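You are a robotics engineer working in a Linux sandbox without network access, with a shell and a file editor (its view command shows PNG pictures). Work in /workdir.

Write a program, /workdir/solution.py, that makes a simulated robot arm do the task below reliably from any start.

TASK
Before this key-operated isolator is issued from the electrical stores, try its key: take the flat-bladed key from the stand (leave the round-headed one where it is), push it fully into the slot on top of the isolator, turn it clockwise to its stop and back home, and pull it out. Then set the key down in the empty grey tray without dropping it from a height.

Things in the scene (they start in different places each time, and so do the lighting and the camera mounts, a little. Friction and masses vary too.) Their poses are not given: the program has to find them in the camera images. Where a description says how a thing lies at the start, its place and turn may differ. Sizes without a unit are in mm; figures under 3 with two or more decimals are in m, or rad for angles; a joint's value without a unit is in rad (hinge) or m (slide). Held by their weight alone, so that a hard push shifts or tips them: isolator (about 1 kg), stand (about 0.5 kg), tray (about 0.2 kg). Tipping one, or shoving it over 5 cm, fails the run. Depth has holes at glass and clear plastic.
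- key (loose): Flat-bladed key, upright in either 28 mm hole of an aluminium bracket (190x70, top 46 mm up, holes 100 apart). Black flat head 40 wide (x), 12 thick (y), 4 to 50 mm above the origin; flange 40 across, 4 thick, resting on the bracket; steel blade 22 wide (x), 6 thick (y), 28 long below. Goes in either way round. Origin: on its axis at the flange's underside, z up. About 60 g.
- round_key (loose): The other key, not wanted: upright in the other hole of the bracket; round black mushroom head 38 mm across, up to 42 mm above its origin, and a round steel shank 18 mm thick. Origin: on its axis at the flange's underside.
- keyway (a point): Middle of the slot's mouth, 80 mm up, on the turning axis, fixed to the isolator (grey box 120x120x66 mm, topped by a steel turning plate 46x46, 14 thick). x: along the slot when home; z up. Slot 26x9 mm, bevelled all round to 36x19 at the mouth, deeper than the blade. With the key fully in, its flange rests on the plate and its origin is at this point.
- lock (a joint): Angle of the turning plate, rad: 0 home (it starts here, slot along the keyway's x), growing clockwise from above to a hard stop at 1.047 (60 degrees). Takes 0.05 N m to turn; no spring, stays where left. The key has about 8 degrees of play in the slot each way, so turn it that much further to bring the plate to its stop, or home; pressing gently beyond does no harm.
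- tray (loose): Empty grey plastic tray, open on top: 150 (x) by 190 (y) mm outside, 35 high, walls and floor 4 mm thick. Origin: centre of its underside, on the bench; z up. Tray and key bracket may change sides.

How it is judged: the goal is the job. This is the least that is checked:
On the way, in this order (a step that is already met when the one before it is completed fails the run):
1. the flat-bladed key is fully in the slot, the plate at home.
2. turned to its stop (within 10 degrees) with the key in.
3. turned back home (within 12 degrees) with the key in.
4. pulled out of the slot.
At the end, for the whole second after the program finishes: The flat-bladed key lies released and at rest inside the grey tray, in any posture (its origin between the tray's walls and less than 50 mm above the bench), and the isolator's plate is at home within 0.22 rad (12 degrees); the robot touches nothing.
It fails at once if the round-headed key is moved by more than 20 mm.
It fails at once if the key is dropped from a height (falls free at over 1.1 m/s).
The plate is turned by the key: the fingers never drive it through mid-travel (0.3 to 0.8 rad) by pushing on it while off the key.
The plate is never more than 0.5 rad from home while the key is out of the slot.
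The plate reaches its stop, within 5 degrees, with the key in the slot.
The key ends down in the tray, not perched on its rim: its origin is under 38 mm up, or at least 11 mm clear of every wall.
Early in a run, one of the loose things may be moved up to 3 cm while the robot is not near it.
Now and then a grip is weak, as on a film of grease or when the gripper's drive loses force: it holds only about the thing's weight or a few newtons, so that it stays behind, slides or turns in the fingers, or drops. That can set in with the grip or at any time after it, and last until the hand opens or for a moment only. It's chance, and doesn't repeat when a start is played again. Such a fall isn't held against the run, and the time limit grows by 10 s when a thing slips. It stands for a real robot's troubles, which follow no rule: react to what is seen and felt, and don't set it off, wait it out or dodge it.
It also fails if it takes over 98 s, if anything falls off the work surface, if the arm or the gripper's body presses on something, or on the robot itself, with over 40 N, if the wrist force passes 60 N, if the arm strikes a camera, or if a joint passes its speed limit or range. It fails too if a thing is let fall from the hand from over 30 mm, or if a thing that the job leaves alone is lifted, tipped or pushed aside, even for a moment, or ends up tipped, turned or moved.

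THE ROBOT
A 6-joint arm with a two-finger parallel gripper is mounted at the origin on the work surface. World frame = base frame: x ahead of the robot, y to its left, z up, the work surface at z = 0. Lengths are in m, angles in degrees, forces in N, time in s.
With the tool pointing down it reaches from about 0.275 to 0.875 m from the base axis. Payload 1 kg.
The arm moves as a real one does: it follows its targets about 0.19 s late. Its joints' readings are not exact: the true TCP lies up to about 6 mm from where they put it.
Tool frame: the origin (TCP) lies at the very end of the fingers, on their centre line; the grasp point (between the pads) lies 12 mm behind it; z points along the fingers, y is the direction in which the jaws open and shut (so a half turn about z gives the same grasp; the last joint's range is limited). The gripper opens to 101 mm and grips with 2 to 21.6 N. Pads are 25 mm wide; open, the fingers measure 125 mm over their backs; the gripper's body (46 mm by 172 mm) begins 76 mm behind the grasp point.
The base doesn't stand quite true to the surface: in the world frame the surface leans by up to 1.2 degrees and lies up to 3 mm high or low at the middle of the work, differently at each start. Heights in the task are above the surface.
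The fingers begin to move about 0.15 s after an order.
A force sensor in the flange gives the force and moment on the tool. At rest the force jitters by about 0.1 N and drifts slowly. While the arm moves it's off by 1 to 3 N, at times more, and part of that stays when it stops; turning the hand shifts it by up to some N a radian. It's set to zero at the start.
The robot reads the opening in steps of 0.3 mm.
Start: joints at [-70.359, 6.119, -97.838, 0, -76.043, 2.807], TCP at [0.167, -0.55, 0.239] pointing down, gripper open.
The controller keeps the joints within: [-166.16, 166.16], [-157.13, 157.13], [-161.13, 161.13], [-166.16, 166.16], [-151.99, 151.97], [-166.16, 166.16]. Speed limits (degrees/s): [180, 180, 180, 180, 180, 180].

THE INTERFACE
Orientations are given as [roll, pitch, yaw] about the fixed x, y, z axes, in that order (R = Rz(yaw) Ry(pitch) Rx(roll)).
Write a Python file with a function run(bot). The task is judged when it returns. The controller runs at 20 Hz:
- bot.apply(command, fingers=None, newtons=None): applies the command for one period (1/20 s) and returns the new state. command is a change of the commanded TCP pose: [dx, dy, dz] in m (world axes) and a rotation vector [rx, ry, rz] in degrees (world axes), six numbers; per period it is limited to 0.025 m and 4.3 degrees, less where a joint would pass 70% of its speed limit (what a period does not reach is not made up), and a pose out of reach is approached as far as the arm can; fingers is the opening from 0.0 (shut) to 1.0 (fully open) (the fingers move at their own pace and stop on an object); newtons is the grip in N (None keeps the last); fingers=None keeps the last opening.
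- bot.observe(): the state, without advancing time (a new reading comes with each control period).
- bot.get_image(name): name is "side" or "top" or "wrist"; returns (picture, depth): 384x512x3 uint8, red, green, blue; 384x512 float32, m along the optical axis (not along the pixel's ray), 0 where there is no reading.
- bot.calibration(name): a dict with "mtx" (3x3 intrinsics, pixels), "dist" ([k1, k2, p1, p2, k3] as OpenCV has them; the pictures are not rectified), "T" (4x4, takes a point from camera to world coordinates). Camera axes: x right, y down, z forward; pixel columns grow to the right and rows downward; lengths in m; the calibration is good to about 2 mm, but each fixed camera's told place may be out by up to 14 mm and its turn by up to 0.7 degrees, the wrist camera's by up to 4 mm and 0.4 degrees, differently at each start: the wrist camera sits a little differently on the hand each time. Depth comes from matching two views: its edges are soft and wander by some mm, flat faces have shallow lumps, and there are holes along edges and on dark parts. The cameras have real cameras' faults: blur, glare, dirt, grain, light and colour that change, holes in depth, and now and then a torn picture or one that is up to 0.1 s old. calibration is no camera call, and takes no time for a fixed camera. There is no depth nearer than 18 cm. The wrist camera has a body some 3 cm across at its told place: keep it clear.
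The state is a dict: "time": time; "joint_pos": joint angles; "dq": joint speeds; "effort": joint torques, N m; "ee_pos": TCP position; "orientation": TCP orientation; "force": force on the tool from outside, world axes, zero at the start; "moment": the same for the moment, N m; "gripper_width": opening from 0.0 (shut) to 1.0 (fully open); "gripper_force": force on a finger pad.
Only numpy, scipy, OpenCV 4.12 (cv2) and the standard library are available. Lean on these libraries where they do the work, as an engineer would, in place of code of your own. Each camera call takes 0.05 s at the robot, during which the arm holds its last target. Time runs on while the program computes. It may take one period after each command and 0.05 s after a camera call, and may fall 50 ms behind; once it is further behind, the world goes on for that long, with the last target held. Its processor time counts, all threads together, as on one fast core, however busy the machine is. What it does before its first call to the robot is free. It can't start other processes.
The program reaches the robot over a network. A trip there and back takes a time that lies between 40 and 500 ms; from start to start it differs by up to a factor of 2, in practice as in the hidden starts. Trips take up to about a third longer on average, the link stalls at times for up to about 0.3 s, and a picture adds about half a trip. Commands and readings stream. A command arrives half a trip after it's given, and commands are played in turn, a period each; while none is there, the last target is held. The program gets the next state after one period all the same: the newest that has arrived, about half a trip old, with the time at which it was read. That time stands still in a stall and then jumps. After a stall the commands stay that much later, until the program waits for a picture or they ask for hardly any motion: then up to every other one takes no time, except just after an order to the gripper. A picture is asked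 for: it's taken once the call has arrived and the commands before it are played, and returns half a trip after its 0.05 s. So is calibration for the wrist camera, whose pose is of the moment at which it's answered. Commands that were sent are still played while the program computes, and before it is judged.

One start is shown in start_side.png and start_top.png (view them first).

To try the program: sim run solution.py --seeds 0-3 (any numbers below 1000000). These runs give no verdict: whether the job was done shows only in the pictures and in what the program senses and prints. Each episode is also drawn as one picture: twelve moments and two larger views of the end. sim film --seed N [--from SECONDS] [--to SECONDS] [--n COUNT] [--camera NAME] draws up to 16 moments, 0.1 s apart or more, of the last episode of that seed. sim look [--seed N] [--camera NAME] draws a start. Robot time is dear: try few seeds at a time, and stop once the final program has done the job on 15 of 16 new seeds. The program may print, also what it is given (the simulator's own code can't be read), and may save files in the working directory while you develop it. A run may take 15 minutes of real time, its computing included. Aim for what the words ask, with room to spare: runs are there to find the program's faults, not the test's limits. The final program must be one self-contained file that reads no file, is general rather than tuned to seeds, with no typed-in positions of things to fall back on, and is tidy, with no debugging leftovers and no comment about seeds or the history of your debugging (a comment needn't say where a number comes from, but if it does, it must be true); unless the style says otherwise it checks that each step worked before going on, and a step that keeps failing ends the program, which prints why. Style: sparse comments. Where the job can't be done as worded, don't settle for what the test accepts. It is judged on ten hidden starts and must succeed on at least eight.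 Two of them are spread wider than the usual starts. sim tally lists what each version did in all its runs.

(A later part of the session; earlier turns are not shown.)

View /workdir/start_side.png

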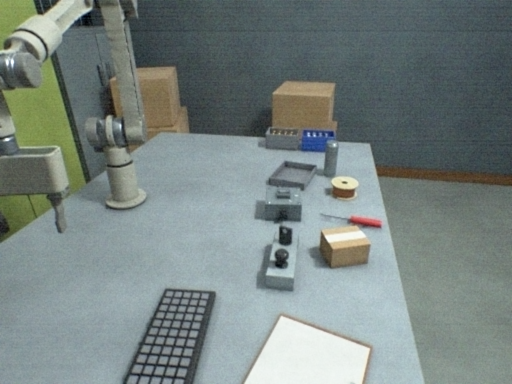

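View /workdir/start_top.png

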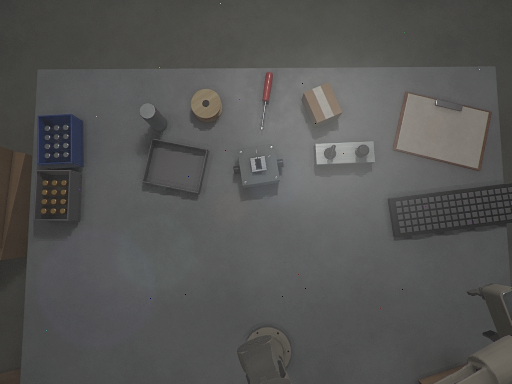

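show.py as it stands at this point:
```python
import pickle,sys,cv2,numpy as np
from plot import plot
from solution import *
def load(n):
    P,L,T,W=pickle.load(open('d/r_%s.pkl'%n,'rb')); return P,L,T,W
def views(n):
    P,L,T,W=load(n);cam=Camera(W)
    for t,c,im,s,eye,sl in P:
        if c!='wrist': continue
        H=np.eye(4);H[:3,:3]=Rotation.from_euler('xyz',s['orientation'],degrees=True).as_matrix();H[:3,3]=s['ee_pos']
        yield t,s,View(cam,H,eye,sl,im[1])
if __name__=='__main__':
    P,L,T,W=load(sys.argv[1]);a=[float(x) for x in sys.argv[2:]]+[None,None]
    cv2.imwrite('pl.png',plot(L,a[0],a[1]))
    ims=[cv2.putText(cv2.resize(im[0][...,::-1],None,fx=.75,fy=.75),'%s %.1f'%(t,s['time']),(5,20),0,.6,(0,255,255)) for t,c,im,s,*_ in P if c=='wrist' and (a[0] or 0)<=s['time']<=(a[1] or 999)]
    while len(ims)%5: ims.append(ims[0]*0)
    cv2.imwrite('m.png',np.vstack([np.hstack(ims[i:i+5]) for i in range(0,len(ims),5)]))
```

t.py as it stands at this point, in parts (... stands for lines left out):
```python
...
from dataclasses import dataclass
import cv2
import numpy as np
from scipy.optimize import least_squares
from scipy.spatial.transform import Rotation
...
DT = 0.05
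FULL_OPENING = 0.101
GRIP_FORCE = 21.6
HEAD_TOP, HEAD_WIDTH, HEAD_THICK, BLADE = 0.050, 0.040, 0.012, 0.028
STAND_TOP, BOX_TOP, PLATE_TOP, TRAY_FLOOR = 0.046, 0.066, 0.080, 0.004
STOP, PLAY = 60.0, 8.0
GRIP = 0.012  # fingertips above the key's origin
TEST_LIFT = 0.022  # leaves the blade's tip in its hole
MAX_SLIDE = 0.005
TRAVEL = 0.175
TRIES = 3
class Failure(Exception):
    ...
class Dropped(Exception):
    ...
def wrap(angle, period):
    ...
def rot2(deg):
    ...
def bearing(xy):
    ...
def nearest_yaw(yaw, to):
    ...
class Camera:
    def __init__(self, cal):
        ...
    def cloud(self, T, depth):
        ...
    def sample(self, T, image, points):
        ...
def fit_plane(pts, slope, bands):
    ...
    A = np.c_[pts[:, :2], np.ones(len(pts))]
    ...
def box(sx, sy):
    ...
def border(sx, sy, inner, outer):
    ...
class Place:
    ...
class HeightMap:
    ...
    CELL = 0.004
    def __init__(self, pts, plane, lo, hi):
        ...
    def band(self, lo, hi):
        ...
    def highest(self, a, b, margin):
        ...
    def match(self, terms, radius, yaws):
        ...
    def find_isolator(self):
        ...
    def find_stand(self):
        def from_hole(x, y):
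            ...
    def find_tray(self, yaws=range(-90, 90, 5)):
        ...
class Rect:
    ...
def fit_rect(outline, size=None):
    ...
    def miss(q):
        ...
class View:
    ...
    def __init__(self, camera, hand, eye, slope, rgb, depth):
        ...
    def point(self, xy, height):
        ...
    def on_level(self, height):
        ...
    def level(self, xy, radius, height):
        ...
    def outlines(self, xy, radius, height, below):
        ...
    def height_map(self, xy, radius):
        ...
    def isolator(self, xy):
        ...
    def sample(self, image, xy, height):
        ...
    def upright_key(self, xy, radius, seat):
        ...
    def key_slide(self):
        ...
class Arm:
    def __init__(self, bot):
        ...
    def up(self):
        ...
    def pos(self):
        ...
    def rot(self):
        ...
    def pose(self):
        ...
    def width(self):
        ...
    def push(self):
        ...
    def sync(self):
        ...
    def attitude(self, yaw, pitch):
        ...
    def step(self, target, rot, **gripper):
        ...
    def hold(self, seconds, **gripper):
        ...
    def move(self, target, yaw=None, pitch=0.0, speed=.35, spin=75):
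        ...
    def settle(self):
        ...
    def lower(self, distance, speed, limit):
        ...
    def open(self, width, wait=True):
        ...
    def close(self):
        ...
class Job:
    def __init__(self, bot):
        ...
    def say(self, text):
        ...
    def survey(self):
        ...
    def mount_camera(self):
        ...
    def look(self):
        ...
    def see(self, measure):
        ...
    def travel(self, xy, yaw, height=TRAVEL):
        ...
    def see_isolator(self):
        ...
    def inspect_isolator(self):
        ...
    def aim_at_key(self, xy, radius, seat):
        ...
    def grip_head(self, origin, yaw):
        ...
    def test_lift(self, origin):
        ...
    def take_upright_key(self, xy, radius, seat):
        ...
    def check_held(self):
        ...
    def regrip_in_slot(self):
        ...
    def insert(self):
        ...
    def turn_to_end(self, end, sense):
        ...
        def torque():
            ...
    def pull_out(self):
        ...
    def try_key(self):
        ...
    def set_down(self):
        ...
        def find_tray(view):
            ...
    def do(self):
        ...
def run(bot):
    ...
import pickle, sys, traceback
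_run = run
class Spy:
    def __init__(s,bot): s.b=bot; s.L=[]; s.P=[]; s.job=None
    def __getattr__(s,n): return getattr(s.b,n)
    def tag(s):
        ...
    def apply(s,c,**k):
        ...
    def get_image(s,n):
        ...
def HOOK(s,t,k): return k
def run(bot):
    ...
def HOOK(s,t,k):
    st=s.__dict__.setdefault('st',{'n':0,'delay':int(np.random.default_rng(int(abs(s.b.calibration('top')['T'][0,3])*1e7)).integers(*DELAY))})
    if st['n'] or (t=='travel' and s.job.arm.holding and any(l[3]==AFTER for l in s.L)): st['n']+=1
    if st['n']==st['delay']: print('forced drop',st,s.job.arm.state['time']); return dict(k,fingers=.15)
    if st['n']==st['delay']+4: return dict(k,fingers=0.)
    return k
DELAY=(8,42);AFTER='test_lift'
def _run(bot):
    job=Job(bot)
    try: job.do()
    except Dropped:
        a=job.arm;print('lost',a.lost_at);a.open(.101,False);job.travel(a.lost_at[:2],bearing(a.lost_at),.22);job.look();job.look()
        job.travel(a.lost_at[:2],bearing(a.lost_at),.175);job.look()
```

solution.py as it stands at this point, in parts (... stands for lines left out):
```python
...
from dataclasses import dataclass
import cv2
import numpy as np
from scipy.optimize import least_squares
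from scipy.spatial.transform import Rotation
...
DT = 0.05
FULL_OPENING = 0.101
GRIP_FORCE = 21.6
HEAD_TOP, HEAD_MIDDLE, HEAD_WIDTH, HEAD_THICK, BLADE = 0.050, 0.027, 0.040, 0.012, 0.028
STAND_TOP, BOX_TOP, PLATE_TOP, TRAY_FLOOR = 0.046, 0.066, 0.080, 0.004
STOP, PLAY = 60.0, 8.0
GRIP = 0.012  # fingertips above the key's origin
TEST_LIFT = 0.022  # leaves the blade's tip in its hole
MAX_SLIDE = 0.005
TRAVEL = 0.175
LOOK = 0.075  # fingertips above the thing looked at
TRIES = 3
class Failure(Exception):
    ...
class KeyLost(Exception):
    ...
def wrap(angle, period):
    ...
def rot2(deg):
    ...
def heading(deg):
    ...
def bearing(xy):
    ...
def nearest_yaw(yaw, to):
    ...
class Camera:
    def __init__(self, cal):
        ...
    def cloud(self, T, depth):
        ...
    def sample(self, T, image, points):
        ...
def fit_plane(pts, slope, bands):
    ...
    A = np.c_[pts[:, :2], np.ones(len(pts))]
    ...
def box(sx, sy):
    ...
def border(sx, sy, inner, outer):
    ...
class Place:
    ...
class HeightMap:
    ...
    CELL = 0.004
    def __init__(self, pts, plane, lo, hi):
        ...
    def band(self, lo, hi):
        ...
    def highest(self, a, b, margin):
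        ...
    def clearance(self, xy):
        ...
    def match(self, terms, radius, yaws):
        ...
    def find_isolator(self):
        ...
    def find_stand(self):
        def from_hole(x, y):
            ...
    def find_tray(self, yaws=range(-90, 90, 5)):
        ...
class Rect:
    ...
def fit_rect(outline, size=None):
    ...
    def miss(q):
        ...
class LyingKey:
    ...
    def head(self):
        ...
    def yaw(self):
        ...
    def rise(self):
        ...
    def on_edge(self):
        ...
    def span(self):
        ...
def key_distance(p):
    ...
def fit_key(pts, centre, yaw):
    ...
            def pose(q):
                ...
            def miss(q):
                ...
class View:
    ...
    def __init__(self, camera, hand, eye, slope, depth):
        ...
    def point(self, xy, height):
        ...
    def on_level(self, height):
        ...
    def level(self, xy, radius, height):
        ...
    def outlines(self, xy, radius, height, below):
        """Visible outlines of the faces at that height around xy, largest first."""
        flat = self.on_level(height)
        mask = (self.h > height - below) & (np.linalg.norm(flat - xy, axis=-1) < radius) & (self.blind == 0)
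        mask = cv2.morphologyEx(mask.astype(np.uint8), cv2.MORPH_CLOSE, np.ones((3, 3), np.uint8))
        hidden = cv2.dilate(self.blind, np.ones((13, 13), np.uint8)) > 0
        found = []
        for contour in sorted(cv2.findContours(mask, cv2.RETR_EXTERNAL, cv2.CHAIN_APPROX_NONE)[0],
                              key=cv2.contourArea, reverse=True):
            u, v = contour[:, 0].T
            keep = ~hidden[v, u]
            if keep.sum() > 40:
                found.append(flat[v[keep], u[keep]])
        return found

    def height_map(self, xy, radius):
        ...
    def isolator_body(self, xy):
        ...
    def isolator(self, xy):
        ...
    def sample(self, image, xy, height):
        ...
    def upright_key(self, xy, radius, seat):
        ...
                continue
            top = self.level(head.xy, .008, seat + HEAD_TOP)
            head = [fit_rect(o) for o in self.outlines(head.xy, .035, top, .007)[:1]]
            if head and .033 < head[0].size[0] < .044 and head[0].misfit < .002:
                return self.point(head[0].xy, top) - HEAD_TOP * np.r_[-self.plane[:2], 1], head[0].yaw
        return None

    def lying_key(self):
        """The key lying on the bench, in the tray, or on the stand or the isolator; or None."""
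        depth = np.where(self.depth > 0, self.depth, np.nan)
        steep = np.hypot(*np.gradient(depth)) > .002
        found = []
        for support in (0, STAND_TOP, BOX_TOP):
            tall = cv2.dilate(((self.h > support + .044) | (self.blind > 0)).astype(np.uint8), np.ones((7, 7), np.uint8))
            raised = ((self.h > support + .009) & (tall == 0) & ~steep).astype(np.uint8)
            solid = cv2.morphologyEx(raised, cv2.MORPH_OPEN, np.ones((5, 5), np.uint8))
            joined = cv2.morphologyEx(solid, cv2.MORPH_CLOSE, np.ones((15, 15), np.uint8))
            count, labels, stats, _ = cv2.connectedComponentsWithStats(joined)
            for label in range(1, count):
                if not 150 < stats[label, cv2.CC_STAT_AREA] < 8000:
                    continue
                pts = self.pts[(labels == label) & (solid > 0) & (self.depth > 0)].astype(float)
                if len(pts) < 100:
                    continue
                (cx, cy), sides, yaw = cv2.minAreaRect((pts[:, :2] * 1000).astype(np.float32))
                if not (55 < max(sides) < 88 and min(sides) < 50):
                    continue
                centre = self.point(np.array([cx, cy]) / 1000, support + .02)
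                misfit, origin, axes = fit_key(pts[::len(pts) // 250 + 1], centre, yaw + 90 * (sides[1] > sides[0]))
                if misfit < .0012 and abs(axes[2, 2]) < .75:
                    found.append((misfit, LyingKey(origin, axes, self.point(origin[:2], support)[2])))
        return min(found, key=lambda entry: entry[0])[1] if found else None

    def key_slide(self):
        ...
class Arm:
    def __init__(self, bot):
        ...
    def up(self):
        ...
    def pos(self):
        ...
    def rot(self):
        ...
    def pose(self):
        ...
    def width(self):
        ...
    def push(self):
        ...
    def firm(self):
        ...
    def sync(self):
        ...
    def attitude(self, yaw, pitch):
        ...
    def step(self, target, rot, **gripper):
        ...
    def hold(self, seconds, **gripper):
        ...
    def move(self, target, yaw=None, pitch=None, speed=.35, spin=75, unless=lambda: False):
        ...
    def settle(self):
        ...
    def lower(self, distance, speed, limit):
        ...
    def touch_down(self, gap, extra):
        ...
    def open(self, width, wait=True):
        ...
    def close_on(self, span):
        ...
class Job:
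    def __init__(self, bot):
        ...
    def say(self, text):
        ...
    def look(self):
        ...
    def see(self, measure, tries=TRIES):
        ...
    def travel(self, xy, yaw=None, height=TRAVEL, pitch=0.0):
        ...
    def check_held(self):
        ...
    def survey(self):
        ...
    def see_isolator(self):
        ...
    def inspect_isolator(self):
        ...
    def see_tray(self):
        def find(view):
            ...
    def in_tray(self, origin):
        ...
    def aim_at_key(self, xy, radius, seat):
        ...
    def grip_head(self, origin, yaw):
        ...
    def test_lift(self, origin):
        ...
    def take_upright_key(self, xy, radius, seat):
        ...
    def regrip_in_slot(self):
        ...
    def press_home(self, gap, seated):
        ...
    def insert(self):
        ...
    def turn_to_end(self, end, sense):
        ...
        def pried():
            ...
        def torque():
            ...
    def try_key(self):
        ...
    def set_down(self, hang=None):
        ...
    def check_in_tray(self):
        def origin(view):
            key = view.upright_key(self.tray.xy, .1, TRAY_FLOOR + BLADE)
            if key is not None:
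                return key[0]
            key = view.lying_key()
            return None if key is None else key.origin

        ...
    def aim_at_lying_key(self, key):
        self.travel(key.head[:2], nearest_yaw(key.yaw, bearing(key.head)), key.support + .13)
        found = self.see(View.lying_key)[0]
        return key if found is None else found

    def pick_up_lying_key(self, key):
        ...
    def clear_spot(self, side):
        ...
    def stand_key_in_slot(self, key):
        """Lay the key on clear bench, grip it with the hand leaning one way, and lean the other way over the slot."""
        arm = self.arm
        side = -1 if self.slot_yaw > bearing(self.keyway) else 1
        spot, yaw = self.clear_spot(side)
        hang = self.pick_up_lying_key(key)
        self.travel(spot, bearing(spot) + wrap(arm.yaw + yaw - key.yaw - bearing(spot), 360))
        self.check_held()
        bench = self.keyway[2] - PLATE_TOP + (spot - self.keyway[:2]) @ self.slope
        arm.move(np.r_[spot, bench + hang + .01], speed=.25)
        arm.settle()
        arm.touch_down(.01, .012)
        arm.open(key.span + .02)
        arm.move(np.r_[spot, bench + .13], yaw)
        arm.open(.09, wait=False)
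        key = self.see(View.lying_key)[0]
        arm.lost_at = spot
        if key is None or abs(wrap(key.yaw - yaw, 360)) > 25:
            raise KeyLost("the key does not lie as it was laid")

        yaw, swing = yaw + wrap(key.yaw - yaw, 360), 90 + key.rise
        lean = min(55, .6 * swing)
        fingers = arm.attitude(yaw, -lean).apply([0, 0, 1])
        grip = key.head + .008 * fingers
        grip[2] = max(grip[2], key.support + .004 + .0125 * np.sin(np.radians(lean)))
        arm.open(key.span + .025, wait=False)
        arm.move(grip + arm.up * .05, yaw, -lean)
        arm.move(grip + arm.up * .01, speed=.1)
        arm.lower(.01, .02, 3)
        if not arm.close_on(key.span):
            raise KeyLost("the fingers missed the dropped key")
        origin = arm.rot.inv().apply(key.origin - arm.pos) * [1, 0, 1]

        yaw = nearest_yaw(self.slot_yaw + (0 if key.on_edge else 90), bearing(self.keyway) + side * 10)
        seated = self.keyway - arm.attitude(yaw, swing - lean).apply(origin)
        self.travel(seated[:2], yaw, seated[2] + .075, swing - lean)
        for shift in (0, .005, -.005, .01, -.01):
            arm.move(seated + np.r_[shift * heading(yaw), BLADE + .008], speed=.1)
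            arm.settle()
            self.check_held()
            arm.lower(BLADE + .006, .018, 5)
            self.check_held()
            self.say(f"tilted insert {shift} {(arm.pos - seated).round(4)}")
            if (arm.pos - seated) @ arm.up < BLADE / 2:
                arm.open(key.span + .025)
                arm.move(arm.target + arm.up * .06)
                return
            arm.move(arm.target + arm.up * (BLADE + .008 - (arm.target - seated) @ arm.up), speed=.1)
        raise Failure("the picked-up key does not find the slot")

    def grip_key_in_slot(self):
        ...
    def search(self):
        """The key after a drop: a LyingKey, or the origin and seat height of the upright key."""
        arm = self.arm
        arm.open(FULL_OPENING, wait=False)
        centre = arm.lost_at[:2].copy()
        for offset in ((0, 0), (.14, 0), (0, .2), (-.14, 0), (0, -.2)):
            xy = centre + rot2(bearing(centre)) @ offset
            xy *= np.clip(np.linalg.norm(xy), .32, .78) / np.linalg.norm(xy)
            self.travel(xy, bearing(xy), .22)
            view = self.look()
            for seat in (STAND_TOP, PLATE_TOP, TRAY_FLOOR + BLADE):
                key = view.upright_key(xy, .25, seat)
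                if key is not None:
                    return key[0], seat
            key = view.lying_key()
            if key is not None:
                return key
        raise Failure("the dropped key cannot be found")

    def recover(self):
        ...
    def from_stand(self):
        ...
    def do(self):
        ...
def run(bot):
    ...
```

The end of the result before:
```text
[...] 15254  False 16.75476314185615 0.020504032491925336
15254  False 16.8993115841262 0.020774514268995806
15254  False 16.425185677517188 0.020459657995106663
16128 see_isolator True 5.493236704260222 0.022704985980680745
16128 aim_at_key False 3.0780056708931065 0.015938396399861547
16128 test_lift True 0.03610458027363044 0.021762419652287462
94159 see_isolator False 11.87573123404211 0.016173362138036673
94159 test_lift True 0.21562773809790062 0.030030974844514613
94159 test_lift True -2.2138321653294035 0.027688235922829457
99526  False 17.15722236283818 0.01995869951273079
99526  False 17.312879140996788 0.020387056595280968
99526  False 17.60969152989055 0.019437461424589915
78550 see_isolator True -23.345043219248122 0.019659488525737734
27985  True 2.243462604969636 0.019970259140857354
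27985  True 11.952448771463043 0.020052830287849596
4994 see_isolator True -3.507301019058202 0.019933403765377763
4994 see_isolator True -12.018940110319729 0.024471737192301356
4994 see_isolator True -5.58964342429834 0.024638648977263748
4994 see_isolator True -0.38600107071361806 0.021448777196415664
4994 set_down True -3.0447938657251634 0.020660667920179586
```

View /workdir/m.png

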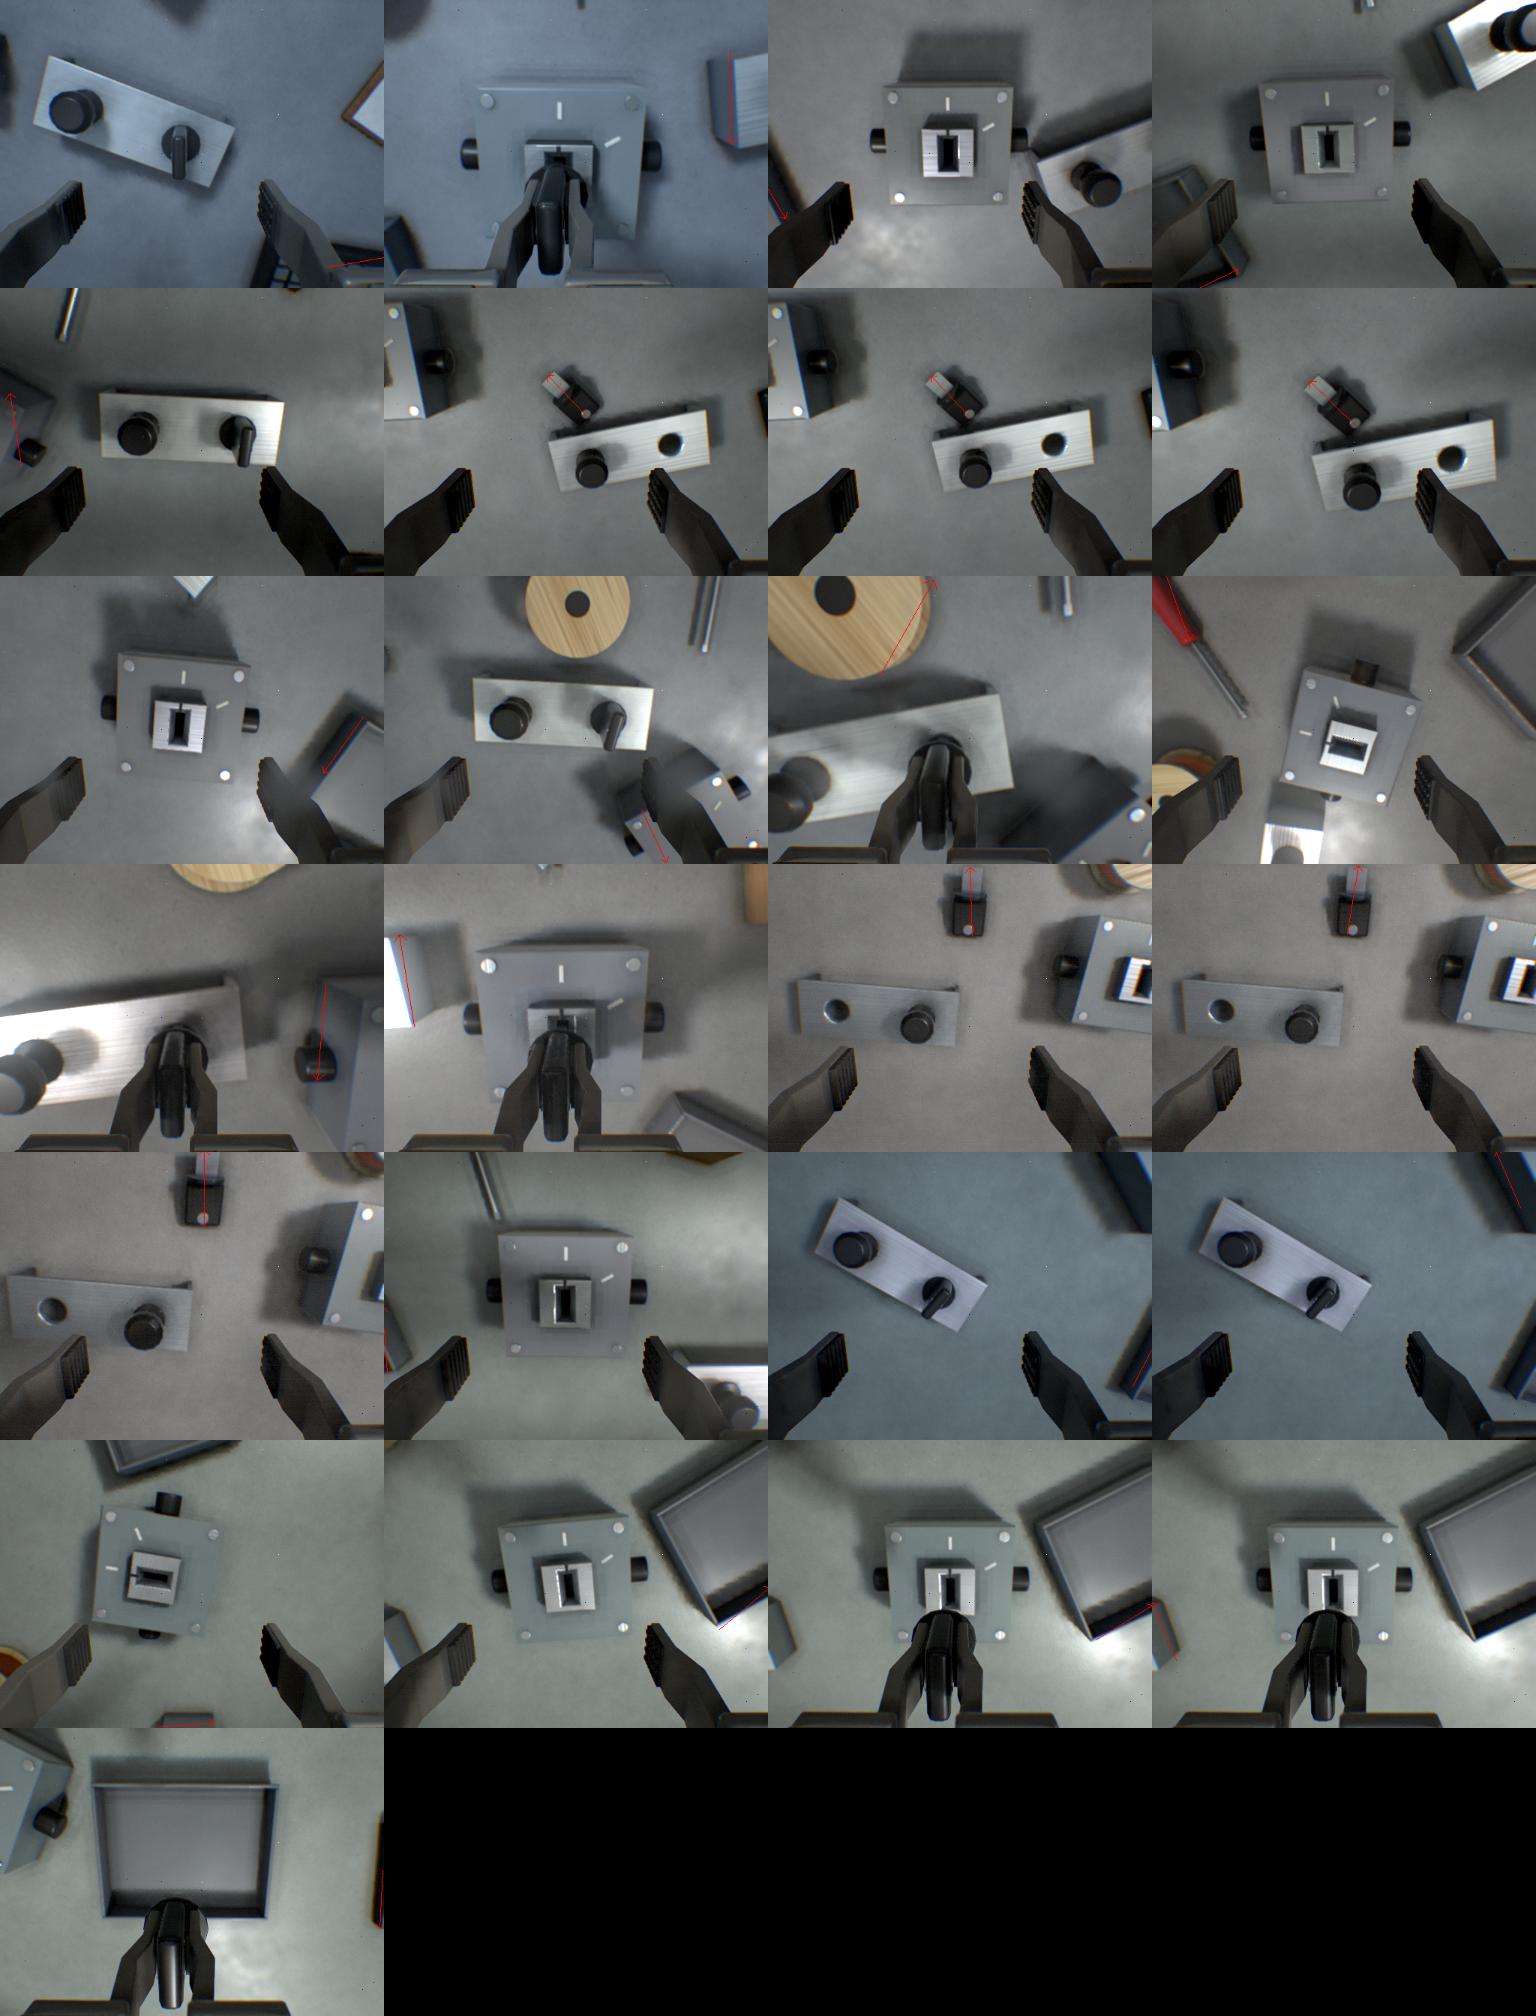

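```bash
cd /workdir; python3 - <<'E'
s=open('solution.py').read()
def rep(a,b):
    global s
    assert s.count(a)==1,a
    s=s.replace(a,b)
rep('''        depth = np.where(self.depth > 0, self.depth, np.nan)
        steep = np.hypot(*np.gradient(depth)) > .002
''','''        pixel = (self.T[2, 3] - self.h) / self.camera.mtx[0, 0]
        steep = np.hypot(*np.gradient(cv2.GaussianBlur(self.h, (0, 0), 1))) > .9 * pixel
        cut_off = cv2.dilate(np.pad(self.blind[1:-1, 1:-1], 1, constant_values=1), np.ones((11, 11), np.uint8)) > 0
''')
rep('''                pts = self.pts[(labels == label) & (solid > 0) & (self.depth > 0)].astype(float)
                if len(pts) < 100:
                    continue
                (cx, cy), sides, yaw = cv2.minAreaRect((pts[:, :2] * 1000).astype(np.float32))
                if not (55 < max(sides) < 88 and min(sides) < 50):
                    continue
                centre = self.point(np.array([cx, cy]) / 1000, support + .02)
                misfit, origin, axes = fit_key(pts[::len(pts) // 250 + 1], centre, yaw + 90 * (sides[1] > sides[0]))
''','''                blob = (labels == label) & (solid > 0)
                pts = self.pts[blob & (self.depth > 0)].astype(float)
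                if len(pts) < 100 or cut_off[blob].any():
                    continue
                yaw = bearing(np.linalg.eigh(np.cov(pts[:, :2].T))[1][:, 1])
                local = pts[:, :2] @ rot2(yaw)
                length, width = np.ptp(local, axis=0)
                if not (.04 < length < .085 and width < .048):
                    continue
                centre = self.point(rot2(yaw) @ (local.min(0) + local.max(0)) / 2, support + .02)
                misfit, origin, axes = fit_key(pts[::len(pts) // 250 + 1], centre, yaw)
''')
rep("q / 20]","q / 5]")
rep("tall = cv2.dilate(((self.h > support + .044) | (self.blind > 0)).astype(np.uint8), np.ones((7, 7), np.uint8))","tall = cv2.dilate((self.h > support + .0445).astype(np.uint8), np.ones((7, 7), np.uint8))")
rep("raised = ((self.h > support + .009) & (tall == 0) & ~steep).astype(np.uint8)","raised = ((self.h > support + .009) & (tall == 0) & (self.blind == 0) & ~steep).astype(np.uint8)")
open('solution.py','w').write(s)
E
cat > fp.py <<'E'
from show import *
import time,solution,glob,sys
np.set_printoptions(precision=3,suppress=True)
tiles=[]
f0=solution.fit_key;last=[]
def g(*a):
    r=f0(*a);last.append((round(r[0]*1e3,2),len(a[0])));return r
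solution.fit_key=g
for n in sys.argv[1:] or [f[4:-4] for f in glob.glob('d/r_*')]:
    P=[p for p in load(n)[0] if p[1]=='wrist']
    for p,(t,s,v) in zip(P,views(n)):
        last.clear();k=v.lying_key()
        if k:
            uv=cv2.projectPoints(((k.origin+np.array([[.05],[-.028]])*k.axes[:,2]-v.T[:3,3])@v.T[:3,:3]),np.zeros(3),np.zeros(3),v.camera.mtx,v.camera.dist)[0].reshape(2,2).astype(int)
            im=p[2][0][...,::-1].copy();cv2.arrowedLine(im,tuple(uv[0]),tuple(uv[1]),(0,0,255),1);tiles.append(cv2.resize(im,None,fx=.75,fy=.75));print(n,t,k.on_edge,'%.1f %.1f %.4f'%(k.yaw,k.rise,k.origin[2]-k.support),k.origin,last)
while len(tiles)%4: tiles.append(tiles[0]*0)
cv2.imwrite('m.png',np.vstack([np.hstack(tiles[i:i+4]) for i in range(0,len(tiles),4)]))
E
python3 fp.py
```

```text
4594 see_isolator False -105.5 -1.0 0.0199 [0.578 0.001 0.088] [(np.float64(0.68), 245)]
4594 see_isolator False 74.7 0.3 0.0193 [0.588 0.039 0.088] [(np.float64(0.66), 249)]
67909 see_isolator False -109.9 -0.5 0.0200 [ 0.511 -0.103  0.083] [(np.float64(0.6), 240)]
67909 see_isolator False 71.0 -0.7 0.0196 [ 0.52  -0.066  0.083] [(np.float64(0.68), 238)]
73363 see_isolator False -98.2 -1.1 0.0193 [ 0.556 -0.036  0.09 ] [(np.float64(0.62), 233)]
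73363 see_isolator False 81.9 0.2 0.0190 [0.565 0.004 0.09 ] [(np.float64(0.68), 233)]
13291 see_isolator False 70.6 -1.7 0.0187 [0.586 0.099 0.089] [(np.float64(0.66), 250)]
15254 see_isolator False -103.7 -0.0 0.0200 [0.65  0.011 0.085] [(np.float64(0.69), 237)]
15254 see_isolator False -106.0 -0.4 0.0198 [0.652 0.008 0.085] [(np.float64(0.67), 228)]
15254  False 28.4 16.9 0.0210 [ 0.565 -0.165  0.02 ] [(np.float64(0.58), 212)]
15254  False 25.8 16.8 0.0210 [ 0.565 -0.167  0.02 ] [(np.float64(0.66), 220)]
15254  False 27.3 16.5 0.0206 [ 0.563 -0.167  0.02 ] [(np.float64(0.57), 247)]
16128 see_isolator False 105.2 -1.5 0.0189 [0.495 0.081 0.085] [(np.float64(0.7), 249)]
94159 see_isolator False 104.5 -3.0 0.0185 [ 0.643 -0.025  0.082] [(np.float64(0.69), 241)]
99526 see_isolator False -69.4 0.4 0.0196 [0.645 0.089 0.087] [(np.float64(0.68), 244)]
99526 see_isolator False -71.6 0.7 0.0198 [0.645 0.087 0.087] [(np.float64(0.59), 241)]
99526  False 24.0 17.5 0.0203 [0.633 0.314 0.02 ] [(np.float64(0.69), 229)]
99526  False 23.3 17.3 0.0202 [0.633 0.314 0.02 ] [(np.float64(0.64), 225)]
78550 see_isolator False -101.4 -0.8 0.0196 [ 0.651 -0.031  0.088] [(np.float64(0.69), 250)]
78550 see_isolator False 81.2 -0.8 0.0201 [0.655 0.006 0.089] [(np.float64(0.7), 230)]
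24806 see_isolator False -95.2 -0.6 0.0196 [0.484 0.023 0.091] [(np.float64(0.61), 247)]
27985 see_isolator False 63.5 1.0 0.0195 [0.695 0.072 0.087] [(np.float64(0.62), 235)]
4994 see_isolator False -117.2 -0.4 0.0200 [0.509 0.009 0.079] [(np.float64(0.65), 235)]
```

```bash
cd /workdir; python3 - <<'E'
s=open('solution.py').read()
def rep(a,b):
    global s
    assert a in s,a
    s=s.replace(a,b)
rep("def lying_key(self):","def lying_key(self, keyway):")
rep('''        found = []
        for support''','''        plate = (np.linalg.norm(self.on_level(PLATE_TOP) - keyway[:2], axis=-1) < .04) & (self.h < PLATE_TOP + .003)
        usable = ~steep & ~plate & (self.blind == 0)
        found = []
        for support''')
rep("(tall == 0) & (self.blind == 0) & ~steep)","(tall == 0) & usable)")
rep("view.lying_key()","view.lying_key(self.keyway)")
rep("self.see(View.lying_key)","self.see(lambda v: v.lying_key(self.keyway))")
rep(".04 < length",".045 < length")
open('solution.py','w').write(s)
E
sed -i "s/k=v.lying_key()/k=v.lying_key(kw)/; s/^    for p,(t,s,v) in zip/    kw=[v.isolator(s['ee_pos'][:2]) for t,s,v in views(n) if t=='see_isolator'][1][0]\n&/" fp.py; python3 fp.py
(cat solution.py harness.py drop.py; echo "DELAY=(8,42);AFTER='test_lift'") > t.py; sim run t.py --seeds 12-15
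```

```text
15254  False 28.4 16.9 0.0210 [ 0.565 -0.165  0.02 ] [(np.float64(0.58), 212)]
15254  False 25.8 16.8 0.0210 [ 0.565 -0.167  0.02 ] [(np.float64(0.66), 220)]
15254  False 27.3 16.5 0.0206 [ 0.563 -0.167  0.02 ] [(np.float64(0.57), 247)]
99526  False 24.0 17.5 0.0203 [0.633 0.314 0.02 ] [(np.float64(0.69), 229)]
99526  False 23.3 17.3 0.0202 [0.633 0.314 0.02 ] [(np.float64(0.64), 225)]
seed 12: ran (1.72 s)
  peaks (forces smoothed over 0.04 s; joint_speed as a share of its limit): {'wrist_N': 0.5, 'joint_speed': 0.01}
  printed:
    Traceback (most recent call last):
      File "/workdir/t.py", line 1002, in run
        try: _run(s)
             ~~~~^^^
      File "/workdir/t.py", line 980, in run
        job.do()
        ~~~~~~^^
      File "/workdir/t.py", line 965, in do
        self.survey()
        ~~~~~~~~~~~^^
      File "/workdir/t.py", line 569, in survey
        depths = np.array([self.bot.get_image("top")[1] for _ in range(2)])
                           ~~~~~~~~~~~~~~~~~~^^^^^^^
      File "/workdir/t.py", line 998, in get_image
        t=s.tag(); im=s.b.get_image(n); s.P.append((t,n,im,s.b.observe(),getattr(s.job,'eye',np.eye(4)).copy(),s.job.slope)); return im
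                                                                         ^^^^^^^^^^^^^^^^^^^^^^^^^^^^^^^^^^^
    AttributeError: 'NoneType' object has no attribute 'copy'
    
    d/r_13291.pkl
seed 13: ran (1.89 s)
  peaks (forces smoothed over 0.04 s; joint_speed as a share of its limit): {'wrist_N': 0.33, 'joint_speed': 0.0}
  printed:
    Traceback (most recent call last):
      File "/workdir/t.py", line 1002, in run
        try: _run(s)
             ~~~~^^^
      File "/workdir/t.py", line 980, in run
        job.do()
        ~~~~~~^^
      File "/workdir/t.py", line 965, in do
        self.survey()
        ~~~~~~~~~~~^^
      File "/workdir/t.py", line 569, in survey
        depths = np.array([self.bot.get_image("top")[1] for _ in range(2)])
                           ~~~~~~~~~~~~~~~~~~^^^^^^^
      File "/workdir/t.py", line 998, in get_image
        t=s.tag(); im=s.b.get_image(n); s.P.append((t,n,im,s.b.observe(),getattr(s.job,'eye',np.eye(4)).copy(),s.job.slope)); return im
                                                                         ^^^^^^^^^^^^^^^^^^^^^^^^^^^^^^^^^^^
    AttributeError: 'NoneType' object has no attribute 'copy'
    
    d/r_15254.pkl
seed 14: ran (1.69 s)
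  peaks (forces smoothed over 0.04 s; joint_speed as a share of its limit): {'wrist_N': 0.36, 'joint_speed': 0.0}
  printed:
    Traceback (most recent call last):
      File "/workdir/t.py", line 1002, in run
        try: _run(s)
             ~~~~^^^
      File "/workdir/t.py", line 980, in run
        job.do()
        ~~~~~~^^
      File "/workdir/t.py", line 965, in do
        self.survey()
        ~~~~~~~~~~~^^
      File "/workdir/t.py", line 569, in survey
        depths = np.array([self.bot.get_image("top")[1] for _ in range(2)])
                           ~~~~~~~~~~~~~~~~~~^^^^^^^
      File "/workdir/t.py", line 998, in get_image
        t=s.tag(); im=s.b.get_image(n); s.P.append((t,n,im,s.b.observe(),getattr(s.job,'eye',np.eye(4)).copy(),s.job.slope)); return im
                                                                         ^^^^^^^^^^^^^^^^^^^^^^^^^^^^^^^^^^^
    AttributeError: 'NoneType' object has no attribute 'copy'
    
    d/r_99526.pkl
seed 15: ran (1.67 s)
  peaks (forces smoothed over 0.04 s; joint_speed as a share of its limit): {'wrist_N': 0.5, 'joint_speed': 0.01}
  printed:
    Traceback (most recent call last):
      File "/workdir/t.py", line 1002, in run
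        try: _run(s)
             ~~~~^^^
      File "/workdir/t.py", line 980, in run
        job.do()
        ~~~~~~^^
      File "/workdir/t.py", line 965, in do
        self.survey()
        ~~~~~~~~~~~^^
      File "/workdir/t.py", line 569, in survey
        depths = np.array([self.bot.get_image("top")[1] for _ in range(2)])
                           ~~~~~~~~~~~~~~~~~~^^^^^^^
      File "/workdir/t.py", line 998, in get_image
        t=s.tag(); im=s.b.get_image(n); s.P.append((t,n,im,s.b.observe(),getattr(s.job,'eye',np.eye(4)).copy(),s.job.slope)); return im
                                                                         ^^^^^^^^^^^^^^^^^^^^^^^^^^^^^^^^^^^
    AttributeError: 'NoneType' object has no attribute 'copy'
    
    d/r_27985.pkl
4 run
```

```bash
cd /workdir; wc -l solution.py; sed -i "s/getattr(s.job,'eye',np.eye(4)).copy()/np.copy(s.job.eye)/" harness.py
(cat solution.py harness.py drop.py; echo "DELAY=(8,42);AFTER='test_lift'") > t.py; sim run t.py --seeds 12-14
```

```text
982 solution.py
seed 12: ran (26.74 s, 0.52 s of it while the program computed)
  peaks (forces smoothed over 0.04 s; joint_speed as a share of its limit): {'wrist_N': 13.99, 'joint_speed': 0.4}
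  printed:
    forced drop {'n': 18, 'delay': 18} 16.3333
     17.5 s: the key has dropped
     19.6 s: found LyingKey(origin=array([ 0.68467486, -0.14957514,  0.02862451]), axes=array([[ 0.96904516, -0.06167981,  0.23905454],
           [-0.24658048, -0.28976426,  0.92478902],
           [ 0.01222865, -0.95510851, -0.29600369]]), support=np.float64(0.008218048646951033))
     22.8 s: found LyingKey(origin=array([ 0.68515175, -0.14924792,  0.02730223]), axes=array([[ 0.96672385, -0.05528861,  0.24977622],
           [-0.25505396, -0.28391169,  0.92430603],
           [ 0.01981079, -0.9572551 , -0.28856578]]), support=np.float64(0.0074734449570760635))
     25.2 s: giving up: something is in the way of the fingers at the dropped key
    d/r_13291.pkl
seed 13: ran (30.57 s, 0.54 s of it while the program computed)
  peaks (forces smoothed over 0.04 s; joint_speed as a share of its limit): {'wrist_N': 20.63, 'joint_speed': 0.4}
  printed:
    forced drop {'n': 21, 'delay': 21} 18.3667
     19.6 s: the key has dropped
     22.3 s: found LyingKey(origin=array([ 0.55617346, -0.16306494,  0.0200885 ]), axes=array([[-0.72286295,  0.22002314, -0.65502593],
           [ 0.69009733,  0.18166611, -0.70054486],
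           [-0.03514006, -0.95842957, -0.28315709]]), support=np.float64(-0.0008055670697167758))
     26.4 s: found LyingKey(origin=array([ 0.55617346, -0.16306494,  0.0200885 ]), axes=array([[-0.72286295,  0.22002314, -0.65502593],
           [ 0.69009733,  0.18166611, -0.70054486],
           [-0.03514006, -0.95842957, -0.28315709]]), support=np.float64(-0.0008055670697167758))
     28.9 s: giving up: something is in the way of the fingers at the dropped key
    d/r_15254.pkl
seed 14: ran (29.54 s, 0.45 s of it while the program computed)
  peaks (forces smoothed over 0.04 s; joint_speed as a share of its limit): {'wrist_N': 1.97, 'joint_speed': 0.4}
  printed:
    forced drop {'n': 22, 'delay': 22} 16.7
     17.9 s: the key has dropped
     28.0 s: giving up: the dropped key cannot be found
    d/r_99526.pkl
seed 12 drawn, picture: /workdir/pics/film_29_12.png
seed 13 drawn, picture: /workdir/pics/film_29_13.png
seed 14 drawn, picture: /workdir/pics/film_29_14.png
3 run
```

```bash
cd /workdir; python3 show.py 13291 18;cp m.png a.png;python3 show.py 15254 18;cp m.png b.png;python3 show.py 99526 18; python3 -c "
import cv2,numpy as np
cv2.imwrite('m.png',np.vstack([cv2.imread(f) for f in ('a.png','b.png','m.png')]))"; sim film --seed 12 --from 22.5 --to 25.5 --n 4 --camera wrist;sim film --seed 13 --from 26.5 --to 29 --n 4 --camera wrist; sed -n 1,60p solution.py | head -5; grep -c '^$' solution.py
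```

View /workdir/m.png

View /workdir/pics/film_29_14.png

```text
picture: /workdir/pics/part_0_12.png
picture: /workdir/pics/part_1_13.png
"""Try the isolator's flat-bladed key, then set it down in the tray. Metres, degrees, newtons."""
from dataclasses import dataclass

import cv2
import numpy as np
144
```

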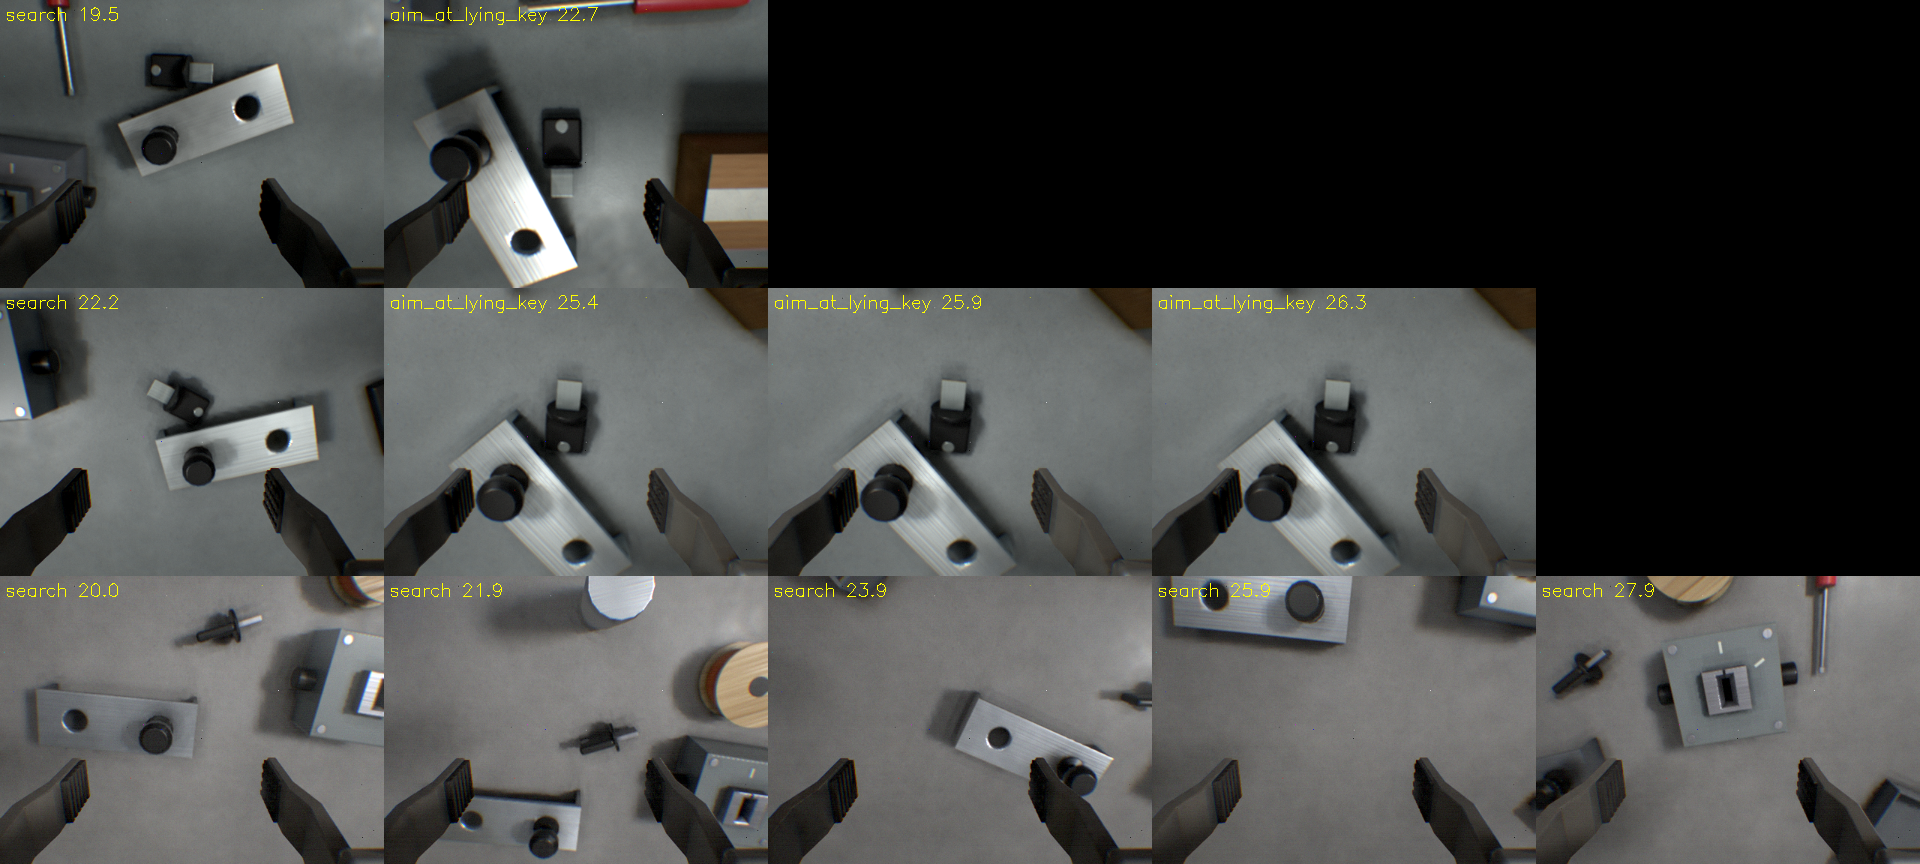

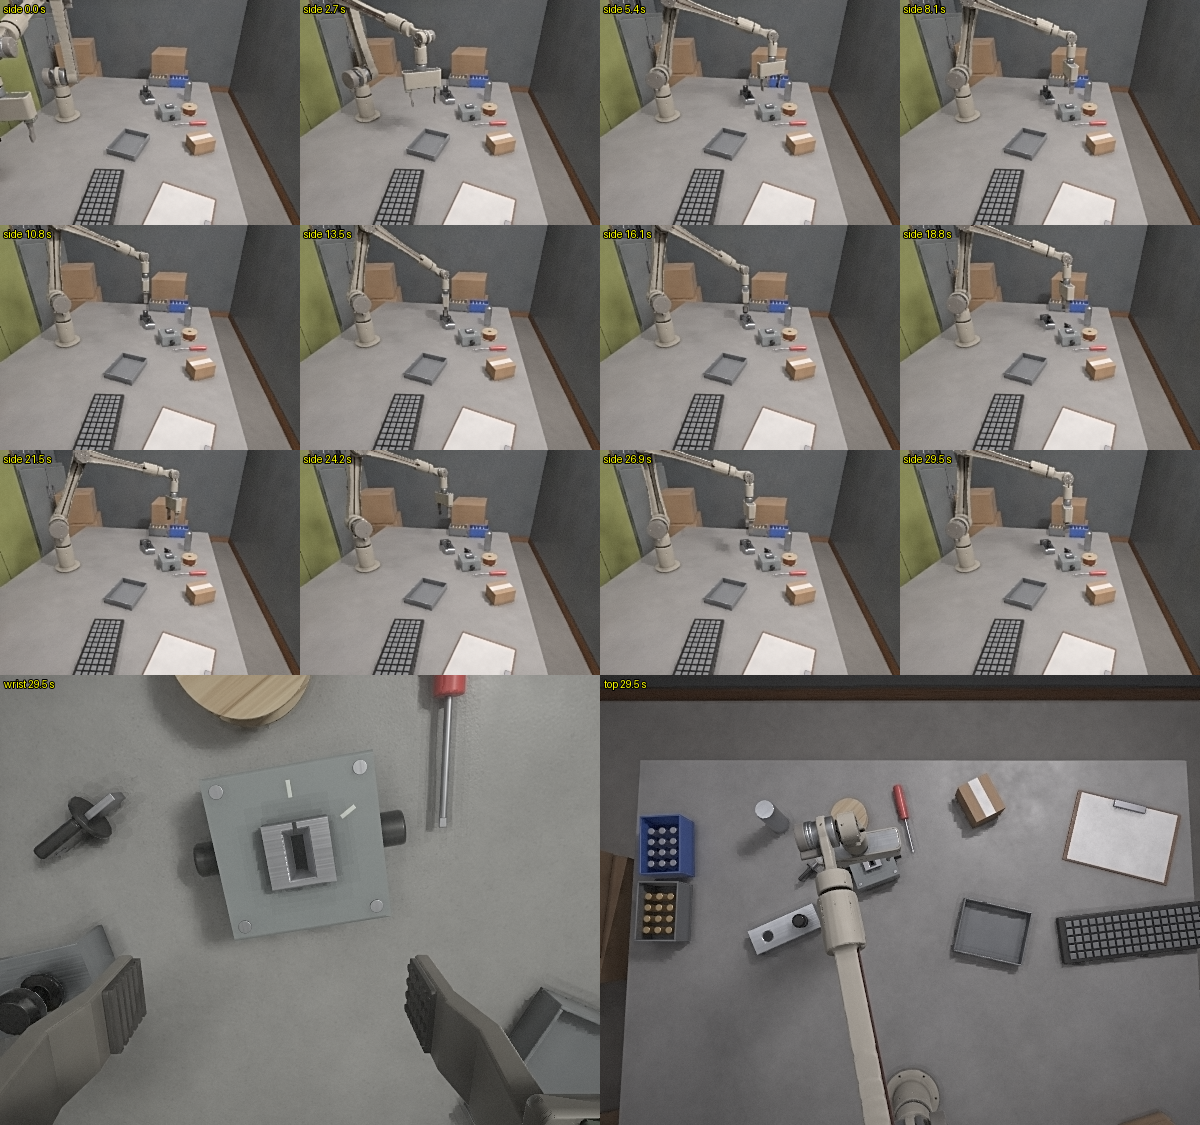

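```bash
cd /workdir; mkdir -p keep; cp d/r_13291.pkl d/r_k12.pkl; cp d/r_15254.pkl d/r_k13.pkl; cp d/r_99526.pkl d/r_k14.pkl; python3 - <<'E'
from show import *
T=[]
for n,i,(u,w) in (('k14',-5,(300,70)),('k14',-4,(295,215)),('k14',-1,(65,125)),('k13',-1,(240,170)),('k12',-1,(235,200))):
    t,s,v=list(views(n))[i]
    z=cv2.applyColorMap(np.clip((v.h+.005)/.06*255,0,255).astype(np.uint8),cv2.COLORMAP_TURBO);z2=z.copy();z[v.depth==0]=0
    pixel = (v.T[2, 3] - v.h) / v.camera.mtx[0, 0]
    z2[np.hypot(*np.gradient(cv2.GaussianBlur(v.h, (0, 0), 1))) > .9 * pixel]=255
    T.append(np.vstack([cv2.resize(a[w-64:w+64,u-64:u+64],None,fx=3,fy=3,interpolation=0) for a in (z,z2)]))
cv2.imwrite('m.png',np.hstack(T))
E
```

View /workdir/m.png

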